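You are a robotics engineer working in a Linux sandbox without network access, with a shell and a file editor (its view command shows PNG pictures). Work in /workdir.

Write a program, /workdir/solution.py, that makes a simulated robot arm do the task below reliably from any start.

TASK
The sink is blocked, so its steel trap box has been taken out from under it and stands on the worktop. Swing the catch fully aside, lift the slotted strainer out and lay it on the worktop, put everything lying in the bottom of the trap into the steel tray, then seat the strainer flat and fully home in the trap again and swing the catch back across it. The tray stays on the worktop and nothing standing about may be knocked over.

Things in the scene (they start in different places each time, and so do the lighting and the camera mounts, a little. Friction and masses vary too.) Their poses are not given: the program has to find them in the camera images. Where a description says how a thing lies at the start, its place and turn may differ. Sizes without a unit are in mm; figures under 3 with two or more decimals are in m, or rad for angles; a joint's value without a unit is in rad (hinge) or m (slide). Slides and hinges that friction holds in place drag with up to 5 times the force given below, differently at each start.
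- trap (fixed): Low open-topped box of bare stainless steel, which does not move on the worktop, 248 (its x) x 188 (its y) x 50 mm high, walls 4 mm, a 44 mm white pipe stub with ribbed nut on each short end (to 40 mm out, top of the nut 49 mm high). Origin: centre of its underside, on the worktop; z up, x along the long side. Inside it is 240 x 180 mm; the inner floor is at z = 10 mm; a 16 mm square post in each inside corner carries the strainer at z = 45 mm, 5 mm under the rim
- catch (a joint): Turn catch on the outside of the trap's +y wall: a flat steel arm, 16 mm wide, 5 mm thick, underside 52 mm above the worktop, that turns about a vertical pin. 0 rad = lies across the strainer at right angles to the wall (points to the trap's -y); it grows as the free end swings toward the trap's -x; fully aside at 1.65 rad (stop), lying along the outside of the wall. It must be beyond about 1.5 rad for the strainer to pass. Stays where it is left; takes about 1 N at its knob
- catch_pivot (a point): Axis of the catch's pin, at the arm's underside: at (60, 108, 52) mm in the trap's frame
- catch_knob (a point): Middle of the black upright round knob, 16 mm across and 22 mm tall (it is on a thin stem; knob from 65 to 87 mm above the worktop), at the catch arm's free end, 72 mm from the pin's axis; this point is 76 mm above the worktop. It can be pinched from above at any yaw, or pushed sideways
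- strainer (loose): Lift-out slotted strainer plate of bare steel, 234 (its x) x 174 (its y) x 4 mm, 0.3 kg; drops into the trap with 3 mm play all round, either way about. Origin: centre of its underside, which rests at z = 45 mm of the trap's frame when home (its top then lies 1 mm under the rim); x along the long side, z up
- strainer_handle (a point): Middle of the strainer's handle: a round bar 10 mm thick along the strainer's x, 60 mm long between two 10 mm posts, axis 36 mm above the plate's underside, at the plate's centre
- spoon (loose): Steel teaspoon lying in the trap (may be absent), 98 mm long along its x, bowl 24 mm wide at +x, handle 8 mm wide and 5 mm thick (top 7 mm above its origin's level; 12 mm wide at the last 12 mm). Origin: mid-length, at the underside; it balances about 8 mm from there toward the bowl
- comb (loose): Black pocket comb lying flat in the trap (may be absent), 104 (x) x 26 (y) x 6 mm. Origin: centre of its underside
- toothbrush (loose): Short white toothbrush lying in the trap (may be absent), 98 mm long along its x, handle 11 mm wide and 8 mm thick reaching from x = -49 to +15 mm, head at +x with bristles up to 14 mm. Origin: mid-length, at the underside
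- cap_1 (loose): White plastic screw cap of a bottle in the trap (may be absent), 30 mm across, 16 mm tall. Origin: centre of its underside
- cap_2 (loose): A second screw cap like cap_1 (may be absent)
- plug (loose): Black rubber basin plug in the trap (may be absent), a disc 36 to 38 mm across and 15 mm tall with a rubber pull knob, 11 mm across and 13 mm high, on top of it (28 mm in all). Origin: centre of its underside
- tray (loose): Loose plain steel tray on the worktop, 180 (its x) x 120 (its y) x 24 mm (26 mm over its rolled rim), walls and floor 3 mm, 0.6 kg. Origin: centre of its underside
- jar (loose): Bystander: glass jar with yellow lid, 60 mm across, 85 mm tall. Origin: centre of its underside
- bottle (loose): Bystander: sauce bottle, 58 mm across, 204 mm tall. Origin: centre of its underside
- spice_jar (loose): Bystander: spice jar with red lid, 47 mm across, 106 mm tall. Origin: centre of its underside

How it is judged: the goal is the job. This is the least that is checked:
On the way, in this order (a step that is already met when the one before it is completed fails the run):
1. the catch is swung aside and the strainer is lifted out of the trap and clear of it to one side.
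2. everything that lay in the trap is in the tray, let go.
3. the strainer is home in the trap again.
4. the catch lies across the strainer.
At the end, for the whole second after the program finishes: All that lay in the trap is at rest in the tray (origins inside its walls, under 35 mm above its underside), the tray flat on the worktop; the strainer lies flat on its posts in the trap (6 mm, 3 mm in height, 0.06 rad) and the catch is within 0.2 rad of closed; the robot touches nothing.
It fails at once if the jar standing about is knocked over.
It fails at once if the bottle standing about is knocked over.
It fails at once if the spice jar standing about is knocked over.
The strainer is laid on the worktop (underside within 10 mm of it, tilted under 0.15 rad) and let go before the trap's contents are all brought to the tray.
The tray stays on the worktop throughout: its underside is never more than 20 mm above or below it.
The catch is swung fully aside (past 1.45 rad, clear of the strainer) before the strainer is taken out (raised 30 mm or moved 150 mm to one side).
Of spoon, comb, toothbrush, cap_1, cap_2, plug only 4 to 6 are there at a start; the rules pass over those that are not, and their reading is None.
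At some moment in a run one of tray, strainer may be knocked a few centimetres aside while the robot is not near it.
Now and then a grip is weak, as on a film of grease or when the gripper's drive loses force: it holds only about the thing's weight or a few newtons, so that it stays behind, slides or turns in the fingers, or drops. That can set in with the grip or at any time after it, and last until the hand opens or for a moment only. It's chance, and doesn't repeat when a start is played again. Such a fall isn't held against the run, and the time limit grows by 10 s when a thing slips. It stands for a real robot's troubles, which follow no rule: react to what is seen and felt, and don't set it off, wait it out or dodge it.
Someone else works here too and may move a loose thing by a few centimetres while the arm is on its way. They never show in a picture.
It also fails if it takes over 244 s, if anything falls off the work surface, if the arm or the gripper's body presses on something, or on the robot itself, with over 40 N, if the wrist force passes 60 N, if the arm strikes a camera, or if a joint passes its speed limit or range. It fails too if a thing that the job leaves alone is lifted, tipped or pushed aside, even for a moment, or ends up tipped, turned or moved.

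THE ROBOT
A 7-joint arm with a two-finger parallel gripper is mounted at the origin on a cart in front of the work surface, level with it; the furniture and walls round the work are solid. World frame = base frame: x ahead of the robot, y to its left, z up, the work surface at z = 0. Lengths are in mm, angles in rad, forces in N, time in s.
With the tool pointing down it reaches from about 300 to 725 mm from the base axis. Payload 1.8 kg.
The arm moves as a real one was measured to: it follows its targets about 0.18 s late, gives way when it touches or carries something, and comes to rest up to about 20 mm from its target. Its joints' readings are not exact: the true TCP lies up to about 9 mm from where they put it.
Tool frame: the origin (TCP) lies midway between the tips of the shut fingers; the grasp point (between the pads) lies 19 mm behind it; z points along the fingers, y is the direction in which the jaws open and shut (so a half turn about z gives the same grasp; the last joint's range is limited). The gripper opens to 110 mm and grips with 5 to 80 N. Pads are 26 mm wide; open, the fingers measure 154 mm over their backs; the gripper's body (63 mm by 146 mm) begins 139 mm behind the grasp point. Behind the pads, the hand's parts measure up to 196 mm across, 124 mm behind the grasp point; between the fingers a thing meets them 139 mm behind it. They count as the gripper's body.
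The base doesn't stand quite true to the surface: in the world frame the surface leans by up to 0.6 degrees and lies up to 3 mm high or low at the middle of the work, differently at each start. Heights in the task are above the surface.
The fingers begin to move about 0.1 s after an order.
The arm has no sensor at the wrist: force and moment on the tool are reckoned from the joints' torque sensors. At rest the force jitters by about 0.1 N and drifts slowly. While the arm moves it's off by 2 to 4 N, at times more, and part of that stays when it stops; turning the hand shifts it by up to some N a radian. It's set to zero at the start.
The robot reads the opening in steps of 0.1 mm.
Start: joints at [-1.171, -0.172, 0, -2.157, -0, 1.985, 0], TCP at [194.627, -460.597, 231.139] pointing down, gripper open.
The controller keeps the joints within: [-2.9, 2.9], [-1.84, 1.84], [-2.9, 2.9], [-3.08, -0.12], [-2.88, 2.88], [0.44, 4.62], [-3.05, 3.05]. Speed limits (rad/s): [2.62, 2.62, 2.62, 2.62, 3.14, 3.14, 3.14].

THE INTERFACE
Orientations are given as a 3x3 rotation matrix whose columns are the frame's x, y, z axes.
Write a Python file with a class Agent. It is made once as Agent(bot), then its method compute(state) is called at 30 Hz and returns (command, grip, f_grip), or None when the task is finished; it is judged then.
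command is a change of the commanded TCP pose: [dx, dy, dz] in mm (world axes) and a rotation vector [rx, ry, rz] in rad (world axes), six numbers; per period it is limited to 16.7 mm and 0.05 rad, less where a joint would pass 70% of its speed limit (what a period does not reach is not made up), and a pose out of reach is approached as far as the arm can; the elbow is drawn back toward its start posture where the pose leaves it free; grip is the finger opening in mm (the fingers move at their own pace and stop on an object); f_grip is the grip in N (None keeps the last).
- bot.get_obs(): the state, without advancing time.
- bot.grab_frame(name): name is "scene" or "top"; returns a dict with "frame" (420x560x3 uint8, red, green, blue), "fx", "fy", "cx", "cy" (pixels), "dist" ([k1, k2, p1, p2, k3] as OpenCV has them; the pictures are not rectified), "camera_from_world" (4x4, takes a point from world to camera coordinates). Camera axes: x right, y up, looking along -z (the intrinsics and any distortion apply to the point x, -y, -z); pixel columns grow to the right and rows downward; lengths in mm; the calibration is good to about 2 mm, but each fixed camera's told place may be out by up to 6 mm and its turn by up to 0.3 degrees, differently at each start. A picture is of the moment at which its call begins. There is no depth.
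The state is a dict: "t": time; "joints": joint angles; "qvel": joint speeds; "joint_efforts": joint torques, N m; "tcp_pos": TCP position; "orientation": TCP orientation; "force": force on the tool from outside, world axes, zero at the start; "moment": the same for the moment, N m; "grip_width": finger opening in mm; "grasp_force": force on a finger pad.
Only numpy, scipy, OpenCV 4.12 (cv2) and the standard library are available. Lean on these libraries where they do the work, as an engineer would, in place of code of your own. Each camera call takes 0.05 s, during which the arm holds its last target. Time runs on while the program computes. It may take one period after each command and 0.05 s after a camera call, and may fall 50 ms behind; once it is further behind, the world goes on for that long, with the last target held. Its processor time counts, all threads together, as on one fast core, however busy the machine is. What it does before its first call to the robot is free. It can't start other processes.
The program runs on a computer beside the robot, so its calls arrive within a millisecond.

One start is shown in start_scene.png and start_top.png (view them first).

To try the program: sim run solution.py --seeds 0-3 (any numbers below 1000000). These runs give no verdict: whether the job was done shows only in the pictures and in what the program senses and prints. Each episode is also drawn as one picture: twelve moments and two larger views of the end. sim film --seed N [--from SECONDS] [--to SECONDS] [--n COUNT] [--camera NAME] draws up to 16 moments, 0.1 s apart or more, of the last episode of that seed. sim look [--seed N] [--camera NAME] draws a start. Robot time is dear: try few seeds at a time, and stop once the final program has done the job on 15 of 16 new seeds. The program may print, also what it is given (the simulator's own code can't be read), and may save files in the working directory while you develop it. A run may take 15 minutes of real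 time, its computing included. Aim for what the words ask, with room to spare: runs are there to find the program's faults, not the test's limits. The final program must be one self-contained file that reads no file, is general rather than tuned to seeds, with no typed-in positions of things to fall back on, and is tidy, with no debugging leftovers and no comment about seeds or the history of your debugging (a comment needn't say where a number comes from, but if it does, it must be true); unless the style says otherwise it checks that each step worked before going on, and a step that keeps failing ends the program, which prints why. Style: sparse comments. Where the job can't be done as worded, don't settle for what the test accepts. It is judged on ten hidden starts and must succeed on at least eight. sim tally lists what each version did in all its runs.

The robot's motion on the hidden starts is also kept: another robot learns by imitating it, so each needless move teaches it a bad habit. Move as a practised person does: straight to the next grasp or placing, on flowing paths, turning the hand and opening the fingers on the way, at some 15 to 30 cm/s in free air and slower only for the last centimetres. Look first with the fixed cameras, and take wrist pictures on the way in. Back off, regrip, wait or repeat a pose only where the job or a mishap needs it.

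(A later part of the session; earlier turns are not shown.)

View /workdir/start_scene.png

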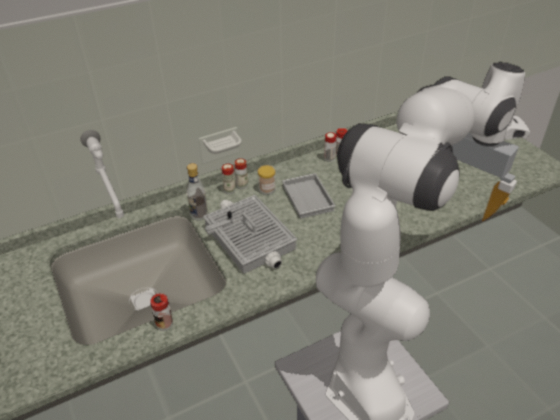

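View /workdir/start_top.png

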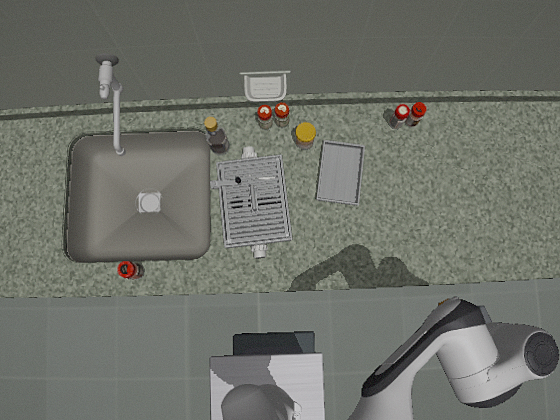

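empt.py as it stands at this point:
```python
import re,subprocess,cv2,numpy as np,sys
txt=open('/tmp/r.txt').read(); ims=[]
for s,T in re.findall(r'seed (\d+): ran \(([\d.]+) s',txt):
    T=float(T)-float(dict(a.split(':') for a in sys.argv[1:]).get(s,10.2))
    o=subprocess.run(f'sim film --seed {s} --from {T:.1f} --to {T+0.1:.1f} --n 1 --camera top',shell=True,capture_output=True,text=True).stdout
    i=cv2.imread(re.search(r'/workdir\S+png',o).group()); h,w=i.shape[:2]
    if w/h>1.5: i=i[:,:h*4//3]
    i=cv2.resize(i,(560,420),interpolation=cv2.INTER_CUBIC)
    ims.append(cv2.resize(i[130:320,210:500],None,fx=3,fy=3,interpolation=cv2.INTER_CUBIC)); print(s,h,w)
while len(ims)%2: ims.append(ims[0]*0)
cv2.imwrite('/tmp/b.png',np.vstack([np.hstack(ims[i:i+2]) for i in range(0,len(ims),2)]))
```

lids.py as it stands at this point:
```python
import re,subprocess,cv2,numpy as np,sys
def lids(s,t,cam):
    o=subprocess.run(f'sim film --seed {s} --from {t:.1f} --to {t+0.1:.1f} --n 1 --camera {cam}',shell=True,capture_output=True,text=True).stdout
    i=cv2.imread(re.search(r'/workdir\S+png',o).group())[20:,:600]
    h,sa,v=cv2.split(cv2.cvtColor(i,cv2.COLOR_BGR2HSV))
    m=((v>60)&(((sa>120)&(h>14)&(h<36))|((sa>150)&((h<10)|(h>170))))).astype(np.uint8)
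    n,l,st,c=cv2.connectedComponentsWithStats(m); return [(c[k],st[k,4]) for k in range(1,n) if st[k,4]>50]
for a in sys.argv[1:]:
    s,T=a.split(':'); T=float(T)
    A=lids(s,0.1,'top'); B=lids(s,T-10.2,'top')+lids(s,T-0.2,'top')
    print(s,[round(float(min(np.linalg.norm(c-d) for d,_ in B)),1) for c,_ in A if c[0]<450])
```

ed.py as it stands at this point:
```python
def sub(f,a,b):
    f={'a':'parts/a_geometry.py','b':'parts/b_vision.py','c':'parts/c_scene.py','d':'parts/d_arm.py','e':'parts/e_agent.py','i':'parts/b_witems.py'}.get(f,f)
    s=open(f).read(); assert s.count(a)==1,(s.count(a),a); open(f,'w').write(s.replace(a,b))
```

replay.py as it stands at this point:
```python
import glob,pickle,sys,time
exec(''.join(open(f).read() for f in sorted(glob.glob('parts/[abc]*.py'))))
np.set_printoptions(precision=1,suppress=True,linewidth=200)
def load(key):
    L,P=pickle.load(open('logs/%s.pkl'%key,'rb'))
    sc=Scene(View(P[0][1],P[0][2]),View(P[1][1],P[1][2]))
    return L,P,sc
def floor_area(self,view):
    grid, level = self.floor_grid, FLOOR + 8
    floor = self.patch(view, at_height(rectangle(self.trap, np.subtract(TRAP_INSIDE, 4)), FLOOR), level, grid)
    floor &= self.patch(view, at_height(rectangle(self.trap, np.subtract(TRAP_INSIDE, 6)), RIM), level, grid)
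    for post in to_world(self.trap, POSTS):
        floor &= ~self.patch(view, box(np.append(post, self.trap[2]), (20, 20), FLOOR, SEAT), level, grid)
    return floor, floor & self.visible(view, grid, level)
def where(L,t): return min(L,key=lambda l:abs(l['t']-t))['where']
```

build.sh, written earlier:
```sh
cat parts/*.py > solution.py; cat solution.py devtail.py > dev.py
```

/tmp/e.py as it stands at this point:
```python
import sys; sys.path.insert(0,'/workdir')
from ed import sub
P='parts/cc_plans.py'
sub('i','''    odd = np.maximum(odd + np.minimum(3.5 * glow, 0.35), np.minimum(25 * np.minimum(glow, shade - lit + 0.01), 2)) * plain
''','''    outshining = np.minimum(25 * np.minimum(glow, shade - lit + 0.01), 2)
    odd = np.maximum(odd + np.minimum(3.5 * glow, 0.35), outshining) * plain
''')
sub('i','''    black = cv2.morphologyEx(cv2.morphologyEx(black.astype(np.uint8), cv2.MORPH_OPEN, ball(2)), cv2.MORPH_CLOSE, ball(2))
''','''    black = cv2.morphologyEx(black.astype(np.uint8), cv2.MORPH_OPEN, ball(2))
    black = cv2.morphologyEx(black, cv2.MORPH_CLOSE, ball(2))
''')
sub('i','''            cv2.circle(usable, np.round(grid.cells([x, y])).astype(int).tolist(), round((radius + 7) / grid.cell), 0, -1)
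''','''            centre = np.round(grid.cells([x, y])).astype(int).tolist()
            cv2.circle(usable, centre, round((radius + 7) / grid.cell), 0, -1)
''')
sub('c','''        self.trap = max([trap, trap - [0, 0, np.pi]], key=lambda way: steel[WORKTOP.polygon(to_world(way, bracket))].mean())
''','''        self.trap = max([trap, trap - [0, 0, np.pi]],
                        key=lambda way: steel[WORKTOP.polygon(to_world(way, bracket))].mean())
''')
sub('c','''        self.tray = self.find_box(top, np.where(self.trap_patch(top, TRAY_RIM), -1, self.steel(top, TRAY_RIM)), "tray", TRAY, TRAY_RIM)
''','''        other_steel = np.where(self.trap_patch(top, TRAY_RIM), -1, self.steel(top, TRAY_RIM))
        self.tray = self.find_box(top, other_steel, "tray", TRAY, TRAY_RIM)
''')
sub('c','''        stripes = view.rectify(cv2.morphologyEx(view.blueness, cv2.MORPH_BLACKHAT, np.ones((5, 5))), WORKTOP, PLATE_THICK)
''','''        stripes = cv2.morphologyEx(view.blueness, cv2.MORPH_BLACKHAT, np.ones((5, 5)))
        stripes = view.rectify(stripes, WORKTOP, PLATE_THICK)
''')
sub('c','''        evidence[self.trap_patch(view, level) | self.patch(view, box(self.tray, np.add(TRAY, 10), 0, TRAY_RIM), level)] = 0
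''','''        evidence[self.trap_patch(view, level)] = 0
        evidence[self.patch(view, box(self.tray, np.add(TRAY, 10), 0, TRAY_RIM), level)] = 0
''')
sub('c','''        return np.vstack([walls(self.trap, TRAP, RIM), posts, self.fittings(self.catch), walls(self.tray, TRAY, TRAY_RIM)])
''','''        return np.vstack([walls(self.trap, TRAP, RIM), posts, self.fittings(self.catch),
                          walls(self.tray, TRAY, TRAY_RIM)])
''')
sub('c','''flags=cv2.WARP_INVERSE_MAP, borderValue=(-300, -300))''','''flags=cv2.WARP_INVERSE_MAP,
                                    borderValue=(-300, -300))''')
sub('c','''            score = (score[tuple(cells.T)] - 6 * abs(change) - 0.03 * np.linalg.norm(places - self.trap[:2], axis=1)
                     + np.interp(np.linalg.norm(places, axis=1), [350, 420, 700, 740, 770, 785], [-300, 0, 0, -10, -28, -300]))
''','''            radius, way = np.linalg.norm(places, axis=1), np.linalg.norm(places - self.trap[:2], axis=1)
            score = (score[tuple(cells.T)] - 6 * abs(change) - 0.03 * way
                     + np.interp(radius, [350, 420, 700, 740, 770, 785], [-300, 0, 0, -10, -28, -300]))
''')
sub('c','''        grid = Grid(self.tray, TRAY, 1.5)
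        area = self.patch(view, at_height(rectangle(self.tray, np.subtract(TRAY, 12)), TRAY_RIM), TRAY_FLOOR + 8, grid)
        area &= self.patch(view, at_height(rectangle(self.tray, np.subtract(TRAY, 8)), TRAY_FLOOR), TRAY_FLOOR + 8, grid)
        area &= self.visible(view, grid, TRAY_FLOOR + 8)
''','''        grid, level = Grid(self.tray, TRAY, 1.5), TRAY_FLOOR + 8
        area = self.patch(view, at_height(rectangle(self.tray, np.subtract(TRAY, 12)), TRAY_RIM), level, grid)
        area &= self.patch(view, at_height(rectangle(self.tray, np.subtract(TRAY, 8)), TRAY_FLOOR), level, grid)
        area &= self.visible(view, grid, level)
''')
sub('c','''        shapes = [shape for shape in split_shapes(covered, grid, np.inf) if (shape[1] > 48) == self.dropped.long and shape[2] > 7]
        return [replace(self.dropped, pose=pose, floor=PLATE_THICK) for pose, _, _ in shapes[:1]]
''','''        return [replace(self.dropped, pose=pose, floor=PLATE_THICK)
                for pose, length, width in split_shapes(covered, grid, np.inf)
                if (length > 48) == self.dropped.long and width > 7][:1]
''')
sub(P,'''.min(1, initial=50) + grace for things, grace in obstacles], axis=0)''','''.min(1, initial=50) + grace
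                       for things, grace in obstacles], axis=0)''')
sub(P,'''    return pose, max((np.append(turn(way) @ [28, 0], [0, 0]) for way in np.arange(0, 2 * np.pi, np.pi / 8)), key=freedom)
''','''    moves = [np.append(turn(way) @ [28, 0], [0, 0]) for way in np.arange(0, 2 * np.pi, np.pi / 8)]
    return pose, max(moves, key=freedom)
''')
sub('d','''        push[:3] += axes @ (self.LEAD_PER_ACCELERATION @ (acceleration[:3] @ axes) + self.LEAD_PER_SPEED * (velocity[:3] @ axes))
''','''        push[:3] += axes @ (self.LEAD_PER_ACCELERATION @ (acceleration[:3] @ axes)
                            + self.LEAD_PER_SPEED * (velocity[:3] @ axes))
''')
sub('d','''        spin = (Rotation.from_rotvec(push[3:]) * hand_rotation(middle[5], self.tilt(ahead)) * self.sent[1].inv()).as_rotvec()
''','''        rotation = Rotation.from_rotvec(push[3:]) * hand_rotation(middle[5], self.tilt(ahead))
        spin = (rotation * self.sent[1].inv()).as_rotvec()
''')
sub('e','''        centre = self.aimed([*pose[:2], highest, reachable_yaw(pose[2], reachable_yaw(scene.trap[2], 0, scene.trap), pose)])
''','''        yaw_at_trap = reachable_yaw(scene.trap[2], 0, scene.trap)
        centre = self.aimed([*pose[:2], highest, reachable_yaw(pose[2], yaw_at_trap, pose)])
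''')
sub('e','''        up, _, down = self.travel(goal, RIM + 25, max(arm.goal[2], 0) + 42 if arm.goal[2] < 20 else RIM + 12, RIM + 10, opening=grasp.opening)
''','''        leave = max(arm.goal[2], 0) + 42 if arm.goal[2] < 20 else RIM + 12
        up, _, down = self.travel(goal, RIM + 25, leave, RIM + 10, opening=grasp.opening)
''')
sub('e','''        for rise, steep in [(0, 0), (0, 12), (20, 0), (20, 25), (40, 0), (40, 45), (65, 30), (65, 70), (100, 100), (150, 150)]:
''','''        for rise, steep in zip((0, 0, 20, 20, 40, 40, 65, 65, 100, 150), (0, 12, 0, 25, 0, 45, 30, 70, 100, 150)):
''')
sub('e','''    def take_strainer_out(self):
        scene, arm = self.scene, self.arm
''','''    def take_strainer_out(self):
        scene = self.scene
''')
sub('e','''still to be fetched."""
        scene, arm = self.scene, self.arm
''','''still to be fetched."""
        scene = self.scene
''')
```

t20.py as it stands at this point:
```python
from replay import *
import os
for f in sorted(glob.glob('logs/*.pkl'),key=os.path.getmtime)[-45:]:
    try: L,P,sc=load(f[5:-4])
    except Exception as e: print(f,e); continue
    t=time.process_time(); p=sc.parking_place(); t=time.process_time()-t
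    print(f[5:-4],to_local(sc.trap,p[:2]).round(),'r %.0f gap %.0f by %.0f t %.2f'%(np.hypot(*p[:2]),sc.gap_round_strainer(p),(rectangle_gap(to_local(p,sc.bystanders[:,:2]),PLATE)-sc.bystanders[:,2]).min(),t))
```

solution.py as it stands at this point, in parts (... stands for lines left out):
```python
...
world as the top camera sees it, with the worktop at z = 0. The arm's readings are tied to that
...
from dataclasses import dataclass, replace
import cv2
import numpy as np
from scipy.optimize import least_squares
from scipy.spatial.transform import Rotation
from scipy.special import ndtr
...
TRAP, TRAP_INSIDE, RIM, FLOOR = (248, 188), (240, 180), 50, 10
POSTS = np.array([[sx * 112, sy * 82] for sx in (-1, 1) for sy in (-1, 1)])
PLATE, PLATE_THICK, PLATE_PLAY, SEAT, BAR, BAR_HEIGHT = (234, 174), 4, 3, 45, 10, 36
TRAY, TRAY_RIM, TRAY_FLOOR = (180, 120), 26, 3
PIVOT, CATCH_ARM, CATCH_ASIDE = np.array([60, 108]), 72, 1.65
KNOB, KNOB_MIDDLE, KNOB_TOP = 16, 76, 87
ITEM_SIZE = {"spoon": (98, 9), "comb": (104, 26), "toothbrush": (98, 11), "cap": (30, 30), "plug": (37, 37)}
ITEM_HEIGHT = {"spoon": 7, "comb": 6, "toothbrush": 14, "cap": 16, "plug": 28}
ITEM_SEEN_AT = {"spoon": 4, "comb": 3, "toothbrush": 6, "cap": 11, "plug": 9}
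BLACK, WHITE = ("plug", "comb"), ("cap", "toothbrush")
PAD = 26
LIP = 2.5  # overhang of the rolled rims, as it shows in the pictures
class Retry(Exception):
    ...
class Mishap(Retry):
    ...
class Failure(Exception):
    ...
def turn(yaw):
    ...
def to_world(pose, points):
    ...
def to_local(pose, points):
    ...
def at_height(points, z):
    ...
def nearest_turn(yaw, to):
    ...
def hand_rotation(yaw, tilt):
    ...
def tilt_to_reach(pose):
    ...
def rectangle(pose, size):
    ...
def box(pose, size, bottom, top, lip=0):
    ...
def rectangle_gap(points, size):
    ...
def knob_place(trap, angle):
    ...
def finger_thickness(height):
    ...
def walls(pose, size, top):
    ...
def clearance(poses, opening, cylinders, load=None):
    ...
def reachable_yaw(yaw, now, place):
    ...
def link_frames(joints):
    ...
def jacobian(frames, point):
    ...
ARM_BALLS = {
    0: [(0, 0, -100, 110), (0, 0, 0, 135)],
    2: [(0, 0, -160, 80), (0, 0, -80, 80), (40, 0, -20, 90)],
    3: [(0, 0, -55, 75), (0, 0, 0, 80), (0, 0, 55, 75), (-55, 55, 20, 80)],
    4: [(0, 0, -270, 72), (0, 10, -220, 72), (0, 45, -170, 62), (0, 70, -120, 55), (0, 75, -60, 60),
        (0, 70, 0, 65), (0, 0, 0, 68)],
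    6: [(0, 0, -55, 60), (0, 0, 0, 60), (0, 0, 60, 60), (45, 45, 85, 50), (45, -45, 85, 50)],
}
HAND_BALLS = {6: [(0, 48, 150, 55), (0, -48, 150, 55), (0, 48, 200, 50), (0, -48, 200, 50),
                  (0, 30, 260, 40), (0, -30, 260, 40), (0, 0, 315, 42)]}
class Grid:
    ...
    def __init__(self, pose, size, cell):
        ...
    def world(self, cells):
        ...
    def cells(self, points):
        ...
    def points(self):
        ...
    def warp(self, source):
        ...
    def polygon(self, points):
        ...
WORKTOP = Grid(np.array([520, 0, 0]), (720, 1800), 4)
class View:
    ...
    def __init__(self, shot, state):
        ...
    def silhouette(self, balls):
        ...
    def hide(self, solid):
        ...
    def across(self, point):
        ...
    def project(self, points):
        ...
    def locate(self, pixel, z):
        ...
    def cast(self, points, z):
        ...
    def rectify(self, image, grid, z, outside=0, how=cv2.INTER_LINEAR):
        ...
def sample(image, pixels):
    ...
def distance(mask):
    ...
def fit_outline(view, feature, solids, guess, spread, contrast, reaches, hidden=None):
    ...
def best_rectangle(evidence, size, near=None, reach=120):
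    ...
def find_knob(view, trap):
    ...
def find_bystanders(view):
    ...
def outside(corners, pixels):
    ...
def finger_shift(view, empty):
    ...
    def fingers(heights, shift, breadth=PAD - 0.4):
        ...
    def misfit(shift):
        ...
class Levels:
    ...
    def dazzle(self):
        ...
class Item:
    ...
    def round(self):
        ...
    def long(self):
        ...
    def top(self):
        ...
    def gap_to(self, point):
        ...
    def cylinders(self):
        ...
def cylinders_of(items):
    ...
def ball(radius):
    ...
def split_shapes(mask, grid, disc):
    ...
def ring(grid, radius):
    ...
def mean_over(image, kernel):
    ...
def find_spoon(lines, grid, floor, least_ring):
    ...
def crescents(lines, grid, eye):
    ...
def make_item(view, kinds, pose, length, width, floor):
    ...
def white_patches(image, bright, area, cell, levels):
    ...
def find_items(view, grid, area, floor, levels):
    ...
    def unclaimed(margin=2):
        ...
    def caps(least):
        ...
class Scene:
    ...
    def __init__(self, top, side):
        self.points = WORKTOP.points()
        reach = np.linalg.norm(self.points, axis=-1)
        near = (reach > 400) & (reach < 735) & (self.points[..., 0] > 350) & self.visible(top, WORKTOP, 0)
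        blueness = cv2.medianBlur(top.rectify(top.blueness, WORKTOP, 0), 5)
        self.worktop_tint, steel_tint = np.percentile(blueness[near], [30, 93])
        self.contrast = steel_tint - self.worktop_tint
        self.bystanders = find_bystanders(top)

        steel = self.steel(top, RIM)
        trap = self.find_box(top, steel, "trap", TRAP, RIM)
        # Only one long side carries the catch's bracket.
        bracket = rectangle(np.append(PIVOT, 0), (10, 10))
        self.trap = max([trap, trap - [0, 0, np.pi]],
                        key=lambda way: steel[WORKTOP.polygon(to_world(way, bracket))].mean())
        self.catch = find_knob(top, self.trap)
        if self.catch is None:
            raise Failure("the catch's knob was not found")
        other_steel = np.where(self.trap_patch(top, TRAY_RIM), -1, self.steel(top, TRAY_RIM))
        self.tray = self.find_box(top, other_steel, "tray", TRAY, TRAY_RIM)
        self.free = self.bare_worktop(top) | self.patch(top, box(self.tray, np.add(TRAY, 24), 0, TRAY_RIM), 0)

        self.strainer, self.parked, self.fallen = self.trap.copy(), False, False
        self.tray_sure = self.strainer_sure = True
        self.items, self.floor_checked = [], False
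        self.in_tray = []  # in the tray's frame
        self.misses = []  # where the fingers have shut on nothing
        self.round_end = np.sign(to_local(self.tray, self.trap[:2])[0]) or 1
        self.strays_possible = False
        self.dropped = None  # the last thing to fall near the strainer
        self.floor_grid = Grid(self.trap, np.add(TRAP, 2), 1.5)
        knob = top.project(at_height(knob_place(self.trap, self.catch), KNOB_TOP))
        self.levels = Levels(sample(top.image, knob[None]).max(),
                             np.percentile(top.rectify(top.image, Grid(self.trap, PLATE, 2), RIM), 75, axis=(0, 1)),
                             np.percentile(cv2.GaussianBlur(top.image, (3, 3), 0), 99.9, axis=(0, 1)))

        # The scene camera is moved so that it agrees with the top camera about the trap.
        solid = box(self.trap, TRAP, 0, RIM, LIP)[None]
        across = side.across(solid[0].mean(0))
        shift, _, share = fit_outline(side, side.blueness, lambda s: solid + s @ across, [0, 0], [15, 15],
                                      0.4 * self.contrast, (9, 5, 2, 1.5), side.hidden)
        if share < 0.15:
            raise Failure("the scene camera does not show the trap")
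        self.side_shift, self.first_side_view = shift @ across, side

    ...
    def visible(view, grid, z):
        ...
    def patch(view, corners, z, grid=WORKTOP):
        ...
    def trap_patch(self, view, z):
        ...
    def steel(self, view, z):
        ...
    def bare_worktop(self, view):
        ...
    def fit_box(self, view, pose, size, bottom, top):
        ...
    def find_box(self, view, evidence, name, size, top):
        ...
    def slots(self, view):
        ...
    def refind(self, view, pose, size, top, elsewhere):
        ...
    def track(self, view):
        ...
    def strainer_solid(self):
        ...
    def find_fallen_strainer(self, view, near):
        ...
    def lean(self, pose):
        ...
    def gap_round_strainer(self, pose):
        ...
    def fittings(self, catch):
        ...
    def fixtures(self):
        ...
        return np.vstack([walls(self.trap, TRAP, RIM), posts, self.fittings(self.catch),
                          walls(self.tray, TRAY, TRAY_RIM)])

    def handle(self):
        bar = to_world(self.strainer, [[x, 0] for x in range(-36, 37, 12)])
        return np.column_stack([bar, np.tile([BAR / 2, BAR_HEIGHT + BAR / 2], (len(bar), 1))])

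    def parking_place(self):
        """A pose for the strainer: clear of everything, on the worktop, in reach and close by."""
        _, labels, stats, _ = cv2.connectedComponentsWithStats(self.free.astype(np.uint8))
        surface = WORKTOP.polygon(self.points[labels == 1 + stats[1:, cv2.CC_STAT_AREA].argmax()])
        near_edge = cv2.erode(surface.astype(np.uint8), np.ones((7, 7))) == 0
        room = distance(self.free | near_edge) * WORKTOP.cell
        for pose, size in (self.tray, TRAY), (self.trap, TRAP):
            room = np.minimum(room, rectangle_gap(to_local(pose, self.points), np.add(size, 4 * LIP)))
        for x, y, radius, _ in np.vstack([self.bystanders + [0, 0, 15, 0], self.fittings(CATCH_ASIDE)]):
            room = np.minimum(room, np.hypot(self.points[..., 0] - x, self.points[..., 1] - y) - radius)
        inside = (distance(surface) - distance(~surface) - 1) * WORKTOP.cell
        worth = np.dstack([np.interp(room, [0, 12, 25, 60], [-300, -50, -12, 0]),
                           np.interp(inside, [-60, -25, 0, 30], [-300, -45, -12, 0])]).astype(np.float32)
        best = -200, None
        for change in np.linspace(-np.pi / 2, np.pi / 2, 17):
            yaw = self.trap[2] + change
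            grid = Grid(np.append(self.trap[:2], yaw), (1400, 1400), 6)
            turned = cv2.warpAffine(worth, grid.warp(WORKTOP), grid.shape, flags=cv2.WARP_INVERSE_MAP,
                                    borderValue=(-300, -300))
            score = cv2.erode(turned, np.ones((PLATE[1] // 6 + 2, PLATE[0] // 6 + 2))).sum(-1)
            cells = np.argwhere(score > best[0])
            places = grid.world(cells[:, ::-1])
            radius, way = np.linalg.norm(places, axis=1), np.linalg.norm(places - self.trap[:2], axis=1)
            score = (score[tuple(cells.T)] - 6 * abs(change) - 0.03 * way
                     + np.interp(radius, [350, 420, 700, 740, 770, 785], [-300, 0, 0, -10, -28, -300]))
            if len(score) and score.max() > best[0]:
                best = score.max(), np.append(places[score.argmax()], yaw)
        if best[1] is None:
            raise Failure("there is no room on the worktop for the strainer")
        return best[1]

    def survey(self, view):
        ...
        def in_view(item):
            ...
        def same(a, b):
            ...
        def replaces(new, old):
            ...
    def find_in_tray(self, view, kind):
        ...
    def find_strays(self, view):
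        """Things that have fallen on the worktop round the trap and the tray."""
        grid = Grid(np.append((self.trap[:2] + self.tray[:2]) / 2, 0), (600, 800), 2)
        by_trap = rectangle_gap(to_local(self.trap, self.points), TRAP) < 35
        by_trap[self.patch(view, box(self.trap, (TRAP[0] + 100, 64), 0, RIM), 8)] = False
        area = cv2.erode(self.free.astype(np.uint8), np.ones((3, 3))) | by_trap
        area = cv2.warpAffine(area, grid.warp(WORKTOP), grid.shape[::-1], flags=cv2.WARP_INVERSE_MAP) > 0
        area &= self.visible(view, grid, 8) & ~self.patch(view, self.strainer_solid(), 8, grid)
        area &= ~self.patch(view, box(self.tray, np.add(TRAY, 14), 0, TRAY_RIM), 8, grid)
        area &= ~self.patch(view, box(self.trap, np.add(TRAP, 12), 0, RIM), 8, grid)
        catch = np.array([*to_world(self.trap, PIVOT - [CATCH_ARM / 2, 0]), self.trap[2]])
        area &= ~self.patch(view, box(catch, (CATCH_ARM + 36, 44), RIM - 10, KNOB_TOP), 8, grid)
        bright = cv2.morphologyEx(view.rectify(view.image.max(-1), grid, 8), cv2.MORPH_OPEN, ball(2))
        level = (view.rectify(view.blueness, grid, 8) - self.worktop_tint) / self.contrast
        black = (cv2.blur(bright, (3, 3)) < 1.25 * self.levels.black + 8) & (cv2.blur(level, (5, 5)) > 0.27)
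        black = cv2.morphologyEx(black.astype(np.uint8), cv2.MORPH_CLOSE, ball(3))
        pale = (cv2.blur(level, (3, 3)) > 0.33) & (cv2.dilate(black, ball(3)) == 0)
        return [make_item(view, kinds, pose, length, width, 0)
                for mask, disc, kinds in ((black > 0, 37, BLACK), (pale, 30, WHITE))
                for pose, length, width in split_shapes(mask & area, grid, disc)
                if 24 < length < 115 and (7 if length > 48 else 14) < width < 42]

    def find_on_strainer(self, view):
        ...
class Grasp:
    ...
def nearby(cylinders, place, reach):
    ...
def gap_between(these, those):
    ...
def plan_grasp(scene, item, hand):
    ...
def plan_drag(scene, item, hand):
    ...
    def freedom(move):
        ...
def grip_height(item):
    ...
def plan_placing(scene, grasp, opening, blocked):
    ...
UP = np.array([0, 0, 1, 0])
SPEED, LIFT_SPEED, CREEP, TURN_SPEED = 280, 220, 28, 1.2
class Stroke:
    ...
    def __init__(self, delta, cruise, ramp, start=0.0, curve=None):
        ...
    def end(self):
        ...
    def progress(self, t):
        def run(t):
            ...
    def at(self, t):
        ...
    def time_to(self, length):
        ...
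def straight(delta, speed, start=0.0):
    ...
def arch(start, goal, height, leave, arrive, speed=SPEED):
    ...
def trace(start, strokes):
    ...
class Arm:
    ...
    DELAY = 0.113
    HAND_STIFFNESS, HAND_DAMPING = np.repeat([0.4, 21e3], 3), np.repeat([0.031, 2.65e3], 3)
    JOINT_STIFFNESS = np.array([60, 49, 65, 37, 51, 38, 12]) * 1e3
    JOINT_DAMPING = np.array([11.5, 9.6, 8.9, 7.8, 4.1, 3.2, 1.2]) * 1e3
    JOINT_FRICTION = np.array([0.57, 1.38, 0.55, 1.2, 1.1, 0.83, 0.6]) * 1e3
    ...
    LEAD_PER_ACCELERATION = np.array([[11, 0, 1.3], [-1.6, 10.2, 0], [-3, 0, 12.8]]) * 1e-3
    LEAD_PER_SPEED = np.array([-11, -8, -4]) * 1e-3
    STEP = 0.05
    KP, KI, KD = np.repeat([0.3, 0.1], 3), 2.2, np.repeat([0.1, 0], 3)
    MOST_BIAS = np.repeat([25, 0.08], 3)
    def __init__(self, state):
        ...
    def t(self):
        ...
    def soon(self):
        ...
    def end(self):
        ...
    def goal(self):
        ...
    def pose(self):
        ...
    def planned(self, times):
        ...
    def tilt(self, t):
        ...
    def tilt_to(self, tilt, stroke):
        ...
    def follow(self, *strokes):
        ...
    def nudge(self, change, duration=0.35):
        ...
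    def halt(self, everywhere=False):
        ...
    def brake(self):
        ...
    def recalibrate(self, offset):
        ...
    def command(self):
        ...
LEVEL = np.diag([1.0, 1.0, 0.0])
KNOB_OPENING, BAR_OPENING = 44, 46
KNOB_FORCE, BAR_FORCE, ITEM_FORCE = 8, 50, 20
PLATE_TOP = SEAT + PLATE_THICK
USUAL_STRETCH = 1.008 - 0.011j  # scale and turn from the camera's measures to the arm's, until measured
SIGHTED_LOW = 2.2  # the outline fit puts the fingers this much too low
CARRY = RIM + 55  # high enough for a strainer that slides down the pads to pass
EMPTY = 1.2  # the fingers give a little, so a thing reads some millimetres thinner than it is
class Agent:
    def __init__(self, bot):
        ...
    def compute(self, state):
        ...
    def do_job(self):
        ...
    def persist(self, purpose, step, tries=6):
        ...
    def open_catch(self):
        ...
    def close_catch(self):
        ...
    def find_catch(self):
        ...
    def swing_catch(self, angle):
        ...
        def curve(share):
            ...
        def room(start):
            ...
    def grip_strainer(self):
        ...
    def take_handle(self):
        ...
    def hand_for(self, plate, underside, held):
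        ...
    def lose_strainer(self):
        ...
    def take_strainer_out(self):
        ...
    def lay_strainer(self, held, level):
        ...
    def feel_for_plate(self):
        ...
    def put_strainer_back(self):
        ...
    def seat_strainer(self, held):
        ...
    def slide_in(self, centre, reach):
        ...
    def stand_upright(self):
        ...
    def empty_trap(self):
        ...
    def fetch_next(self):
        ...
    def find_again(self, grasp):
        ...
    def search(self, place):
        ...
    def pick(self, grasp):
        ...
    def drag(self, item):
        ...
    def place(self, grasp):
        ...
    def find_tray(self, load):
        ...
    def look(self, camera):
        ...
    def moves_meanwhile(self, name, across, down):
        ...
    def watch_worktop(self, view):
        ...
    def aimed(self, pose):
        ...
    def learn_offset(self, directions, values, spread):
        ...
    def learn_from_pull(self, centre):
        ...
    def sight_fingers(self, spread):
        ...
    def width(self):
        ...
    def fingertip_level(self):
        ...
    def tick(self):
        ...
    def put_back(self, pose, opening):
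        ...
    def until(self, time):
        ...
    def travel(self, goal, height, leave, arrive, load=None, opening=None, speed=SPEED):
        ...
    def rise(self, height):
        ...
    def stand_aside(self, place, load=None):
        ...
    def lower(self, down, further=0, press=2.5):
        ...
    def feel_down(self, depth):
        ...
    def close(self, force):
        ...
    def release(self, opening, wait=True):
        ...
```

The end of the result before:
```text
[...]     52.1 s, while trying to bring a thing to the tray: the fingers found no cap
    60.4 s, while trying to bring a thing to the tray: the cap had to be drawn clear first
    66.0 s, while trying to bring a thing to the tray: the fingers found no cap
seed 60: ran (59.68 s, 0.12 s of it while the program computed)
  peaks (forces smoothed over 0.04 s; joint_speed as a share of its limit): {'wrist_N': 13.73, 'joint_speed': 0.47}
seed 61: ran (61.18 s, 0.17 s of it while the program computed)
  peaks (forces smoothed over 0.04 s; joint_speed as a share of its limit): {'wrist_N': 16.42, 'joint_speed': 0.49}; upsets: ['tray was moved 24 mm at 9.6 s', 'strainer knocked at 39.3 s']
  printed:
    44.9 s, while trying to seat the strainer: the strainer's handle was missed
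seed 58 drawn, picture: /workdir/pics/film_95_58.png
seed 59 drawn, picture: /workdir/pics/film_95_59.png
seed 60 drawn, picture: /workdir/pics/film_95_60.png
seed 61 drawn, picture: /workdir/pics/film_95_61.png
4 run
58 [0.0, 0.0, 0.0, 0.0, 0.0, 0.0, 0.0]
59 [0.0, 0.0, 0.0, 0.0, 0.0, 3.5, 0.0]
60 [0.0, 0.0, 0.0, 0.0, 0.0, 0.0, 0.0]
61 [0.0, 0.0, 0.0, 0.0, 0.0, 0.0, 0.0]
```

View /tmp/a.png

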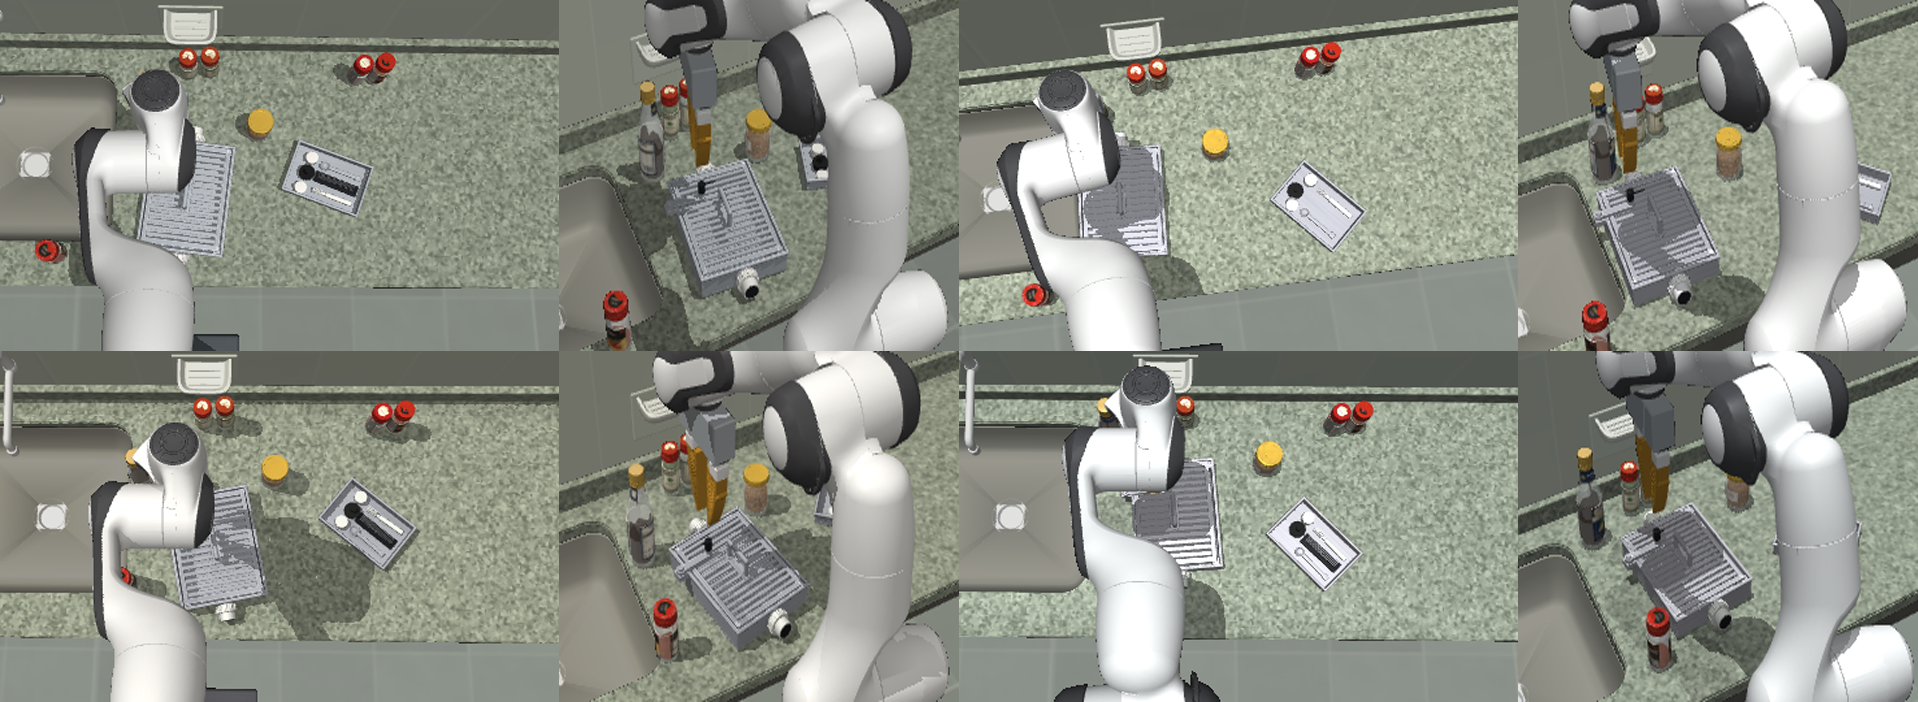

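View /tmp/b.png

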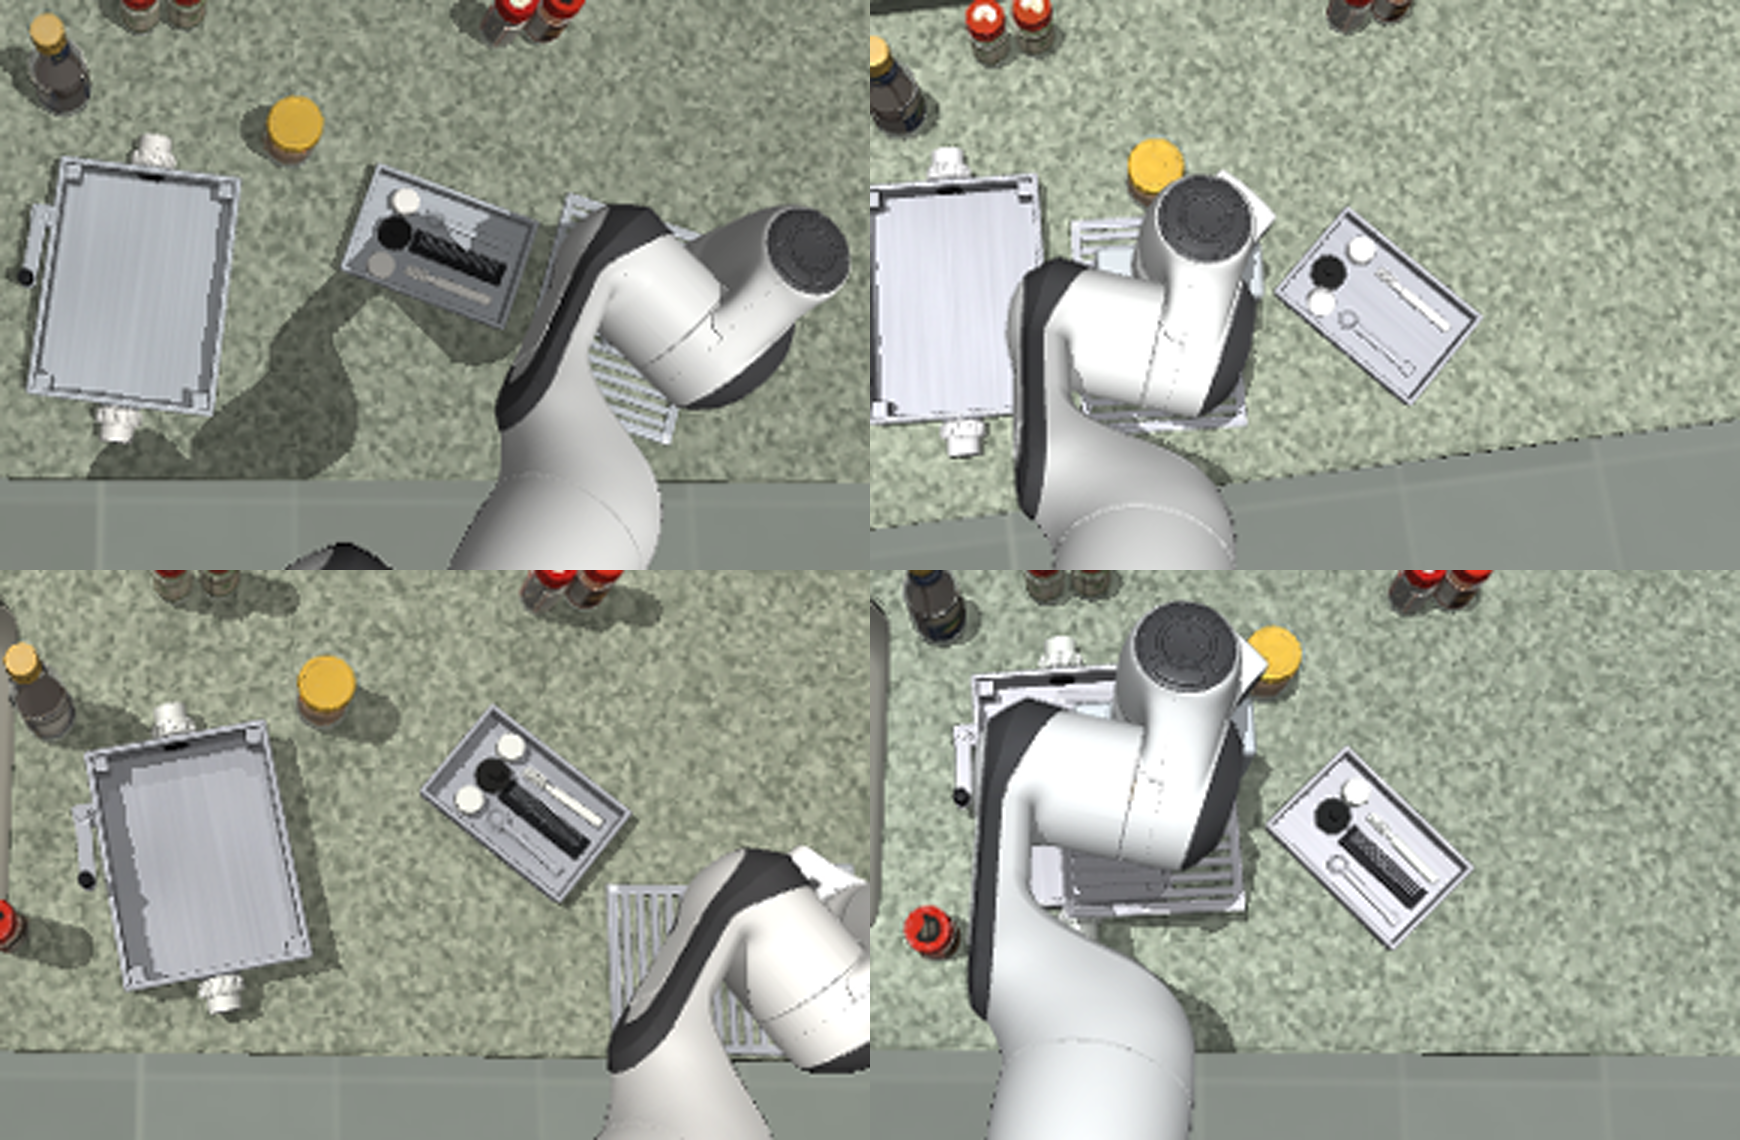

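```bash
cd /workdir && echo "seed 59: ran (78.39 s
seed 61: ran (61.18 s" > /tmp/r.txt; python3 empt.py 59:12.2 61:17.5; python3 lids.py 59:76.2 59:74; sim film --seed 59 --from 38 --to 68 --n 12 --camera top
```

View /tmp/b.png

```text
59 450 1200
61 450 1200
59 [0.0, 0.0, 0.0, 0.0, 0.0, 3.5, 0.0]
59 [0.0, 0.0, 0.0, 0.0, 0.0, 3.5, 0.0]
picture: /workdir/pics/part_77_59.png
```

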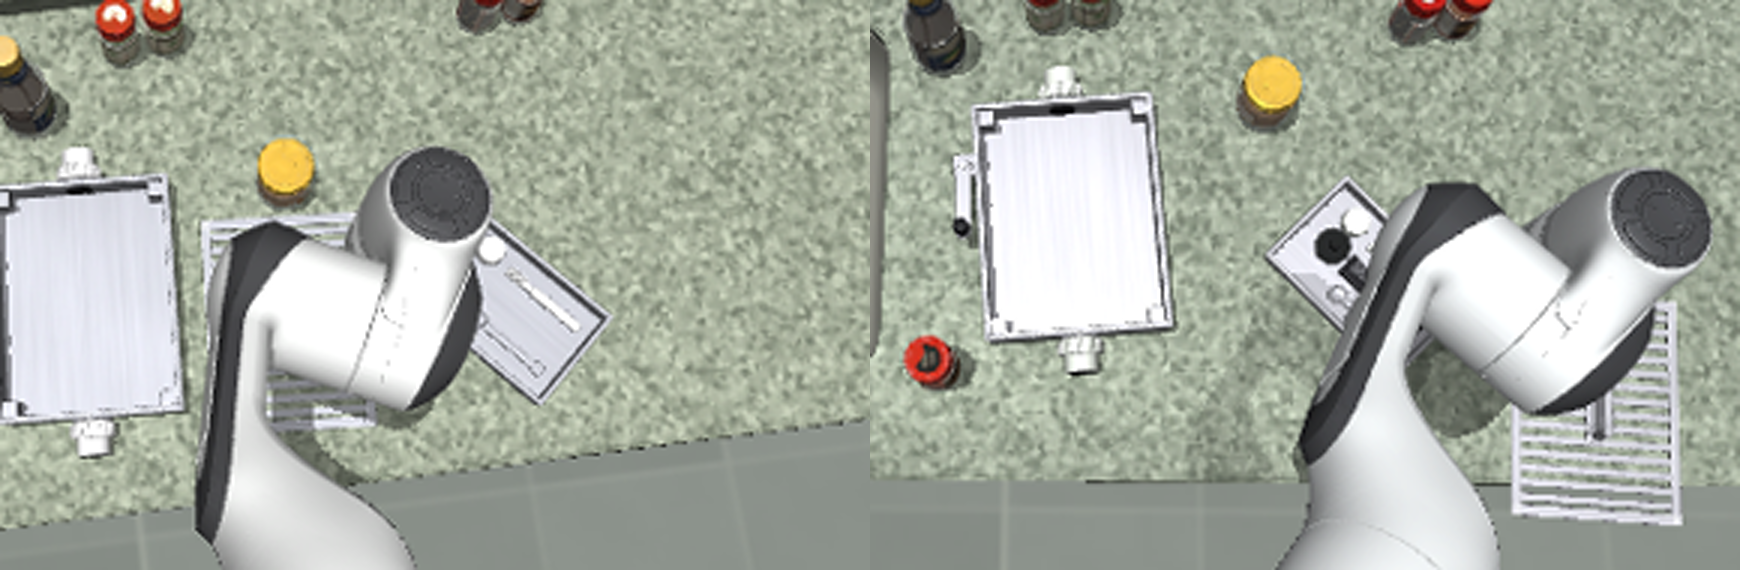

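```bash
cd /workdir && python3 - <<'E'
import sys; sys.argv=['x']
exec(open('lids.py').read())
for t in (0.1,8,13,20,25,28.5,29.6,30.4,31.5,34,40,70):
    print(t,[(c.round(1).tolist(),int(a)) for c,a in lids(59,t,'top') if a>200 and c[0]<450])
E
sim film --seed 59 --from 29.4 --to 30.9 --n 4 --camera top
```

View /workdir/pics/part_77_59.png

```text
0.1 [([326.9, 182.1], 331)]
8 [([326.9, 182.1], 331)]
13 [([326.9, 182.1], 331)]
20 [([326.9, 182.1], 331)]
25 [([326.9, 182.1], 331)]
28.5 [([326.9, 182.1], 331)]
29.6 []
30.4 [([326.5, 178.6], 326)]
31.5 [([326.5, 178.6], 326)]
34 [([326.5, 178.6], 326)]
40 [([326.5, 178.6], 326)]
70 []
picture: /workdir/pics/part_90_59.png
```

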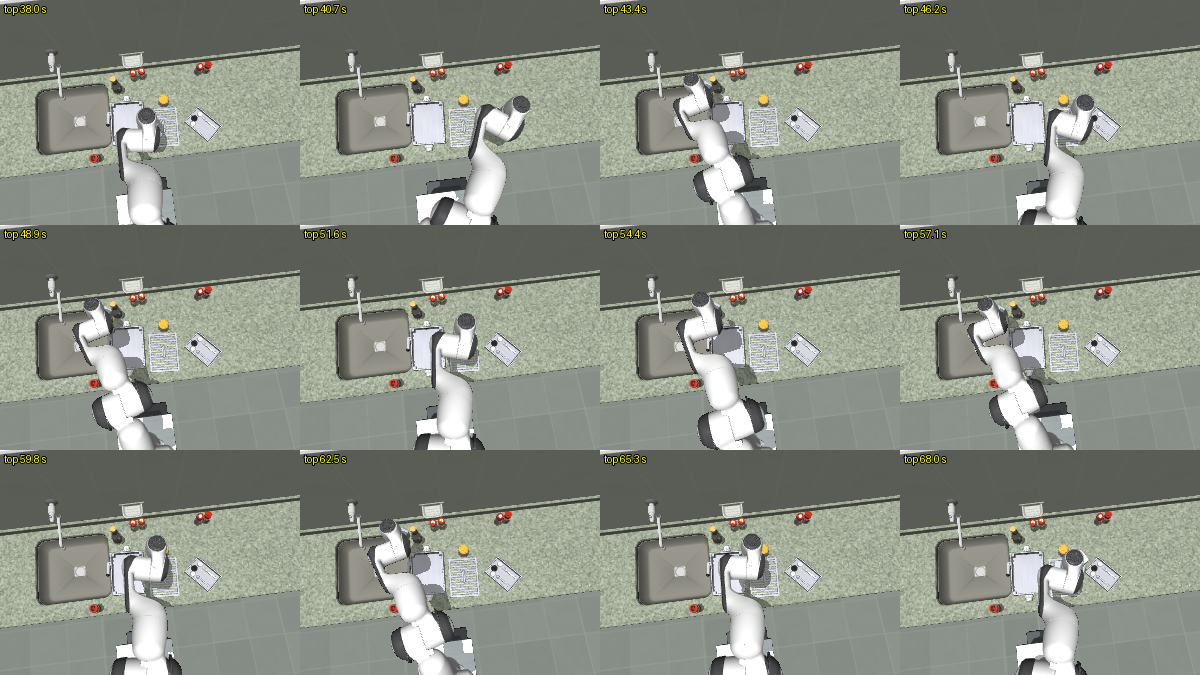

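```bash
cd /workdir && sim film --seed 59 --from 43.6 --to 44.2 --n 2 --camera scene; sim film --seed 59 --from 41 --to 41.1 --n 1 --camera top; python3 -c "
import cv2,glob,os,numpy as np
f=sorted(glob.glob('pics/part_*_59.png'),key=os.path.getmtime)[-2:]
a,b=[cv2.imread(x) for x in f]
cv2.imwrite('/tmp/a.png',np.hstack([cv2.resize(a[100:340,700:1000],None,fx=3,fy=3,interpolation=cv2.INTER_CUBIC),cv2.resize(b[140:320,150:375],None,fx=4,fy=4,interpolation=cv2.INTER_CUBIC)]))"
```

View /tmp/a.png

```text
picture: /workdir/pics/part_91_59.png
picture: /workdir/pics/part_92_59.png
```

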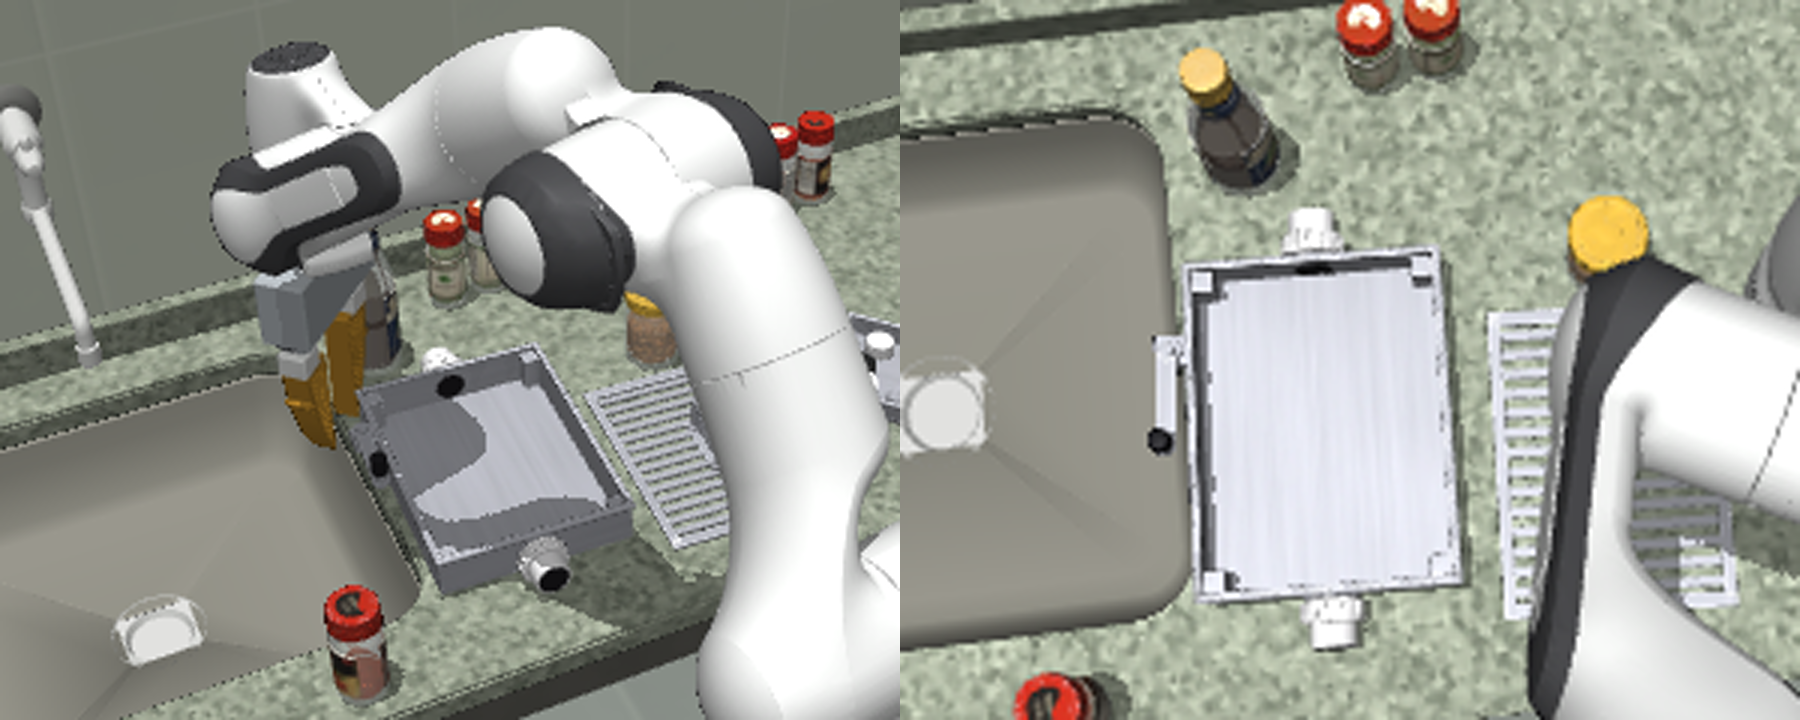

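```bash
cd /workdir && python3 t20.py > /tmp/before.txt; cat > /tmp/e.py <<'E'
import sys; sys.path.insert(0,'/workdir')
from ed import sub
sub('c','''        by_trap = rectangle_gap(to_local(self.trap, self.points), TRAP) < 35
        by_trap[self.patch(view, box(self.trap, (TRAP[0] + 100, 64), 0, RIM), 8)] = False
        area = cv2.erode(self.free.astype(np.uint8), np.ones((3, 3))) | by_trap
''','''        area = cv2.erode(self.free.astype(np.uint8), np.ones((3, 3))) | self.by_trap
''')
sub('c','''0, TRAY_RIM), 0)

''','''0, TRAY_RIM), 0)
        green = cv2.blur(top.rectify(top.blueness, WORKTOP, 8), (2, 2)) < self.worktop_tint + 0.2 * self.contrast
        self.by_trap = green & (rectangle_gap(to_local(self.trap, self.points), TRAP) < 35)
        self.by_trap &= ~self.patch(top, box(self.trap, (TRAP[0] + 100, 64), 0, RIM), 8)

''')
sub('c','''        for x, y, radius, _ in np.vstack([self.bystanders + [0, 0, 15, 0], self.fittings(CATCH_ASIDE)]):
            room = np.minimum(room, np.hypot(self.points[..., 0] - x, self.points[..., 1] - y) - radius)
        inside = (distance(surface) - distance(~surface) - 1) * WORKTOP.cell
        worth = np.dstack([np.interp(room, [0, 12, 25, 60], [-300, -50, -12, 0]),
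''','''        room = np.minimum(room, self.gap_to(self.fittings(CATCH_ASIDE)))
        inside = (distance(surface) - distance(~surface) - 1) * WORKTOP.cell
        # A knock can send the strainer some centimetres, so it is kept well away from what stands about.
        worth = np.dstack([np.interp(room, [0, 12, 25, 60], [-300, -50, -12, 0]),
                           np.interp(self.gap_to(self.bystanders), [15, 30, 90], [-300, -60, 0]),
''')
sub('c','borderValue=(-300, -300))','borderValue=(-300, -300, -300))')
sub('c','''    def parking_place(self):''','''    def gap_to(self, cylinders):
        """On WORKTOP: the distance to the nearest cylinder."""
        gap = np.full(WORKTOP.shape, np.inf)
        for x, y, radius, _ in cylinders:
            gap = np.minimum(gap, np.hypot(self.points[..., 0] - x, self.points[..., 1] - y) - radius)
        return gap

    def parking_place(self):''')
E
python3 /tmp/e.py; sh build.sh; python3 t20.py > /tmp/after.txt; diff /tmp/before.txt /tmp/after.txt | grep -v '^[0-9-]' | sed 's/ t .*//' | sort -k2,2 -s | uniq -u -f1; awk '{print $NF}' /tmp/after.txt | sort | tail -1
cat > t22.py <<'E'
from replay import *
import os
for f in sorted(glob.glob('logs/*.pkl'),key=os.path.getmtime):
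    try: L,P,sc=load(f[5:-4])
    except Exception as e: continue
    band=(rectangle_gap(to_local(sc.trap,sc.points),TRAP)<35)&~sc.trap_patch(View(P[0][1],P[0][2]),8)
    print(f[5:-4],'%.2f'%(sc.by_trap[band].mean()),end='; ')
E
python3 t22.py
```

```text
< 190734 [ 104. -259.] r 754 gap 15 by 28
> 190734 [-230. -557.] r 771 gap 21 by 281
< 192640 [-129. -219.] r 522 gap 36 by 50
> 192640 [-141. -219.] r 511 gap 36 by 62
< 195658 [ -21. -231.] r 584 gap 47 by 63
> 195658 [ -57. -231.] r 551 gap 47 by 96
< 195696 [ -51. -207.] r 538 gap 21 by 36
> 195696 [ -81. -207.] r 512 gap 21 by 66
< 196630 [  -3. -219.] r 519 gap 36 by 54
> 196630 [ -45. -225.] r 478 gap 40 by 96
< 197806 [ -63. -237.] r 528 gap 49 by 60
> 197806 [ -93. -237.] r 502 gap 49 by 90
0.11
192971 0.94; 188910 0.94; 190869 0.94; 192479 0.94; 191857 0.94; 195166 0.95; 190734 0.95; 192640 0.94; 191548 0.94; 197806 0.94; 189518 0.94; 190789 0.94; 198313 0.72; 195273 0.94; 189697 0.94; 192665 0.94; 195658 0.86; 194932 0.94; 188634 0.83; 192418 0.85; 190071 0.94; 190605 0.93; 192749 0.94; 191631 0.95; 195037 0.94; 199849 0.80; 195696 0.93; 196630 0.71; 193741 0.94; 191627 0.95; 192989 0.94; 193873 0.93; 194684 0.94; 198421 0.94; 193759 0.95;
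```

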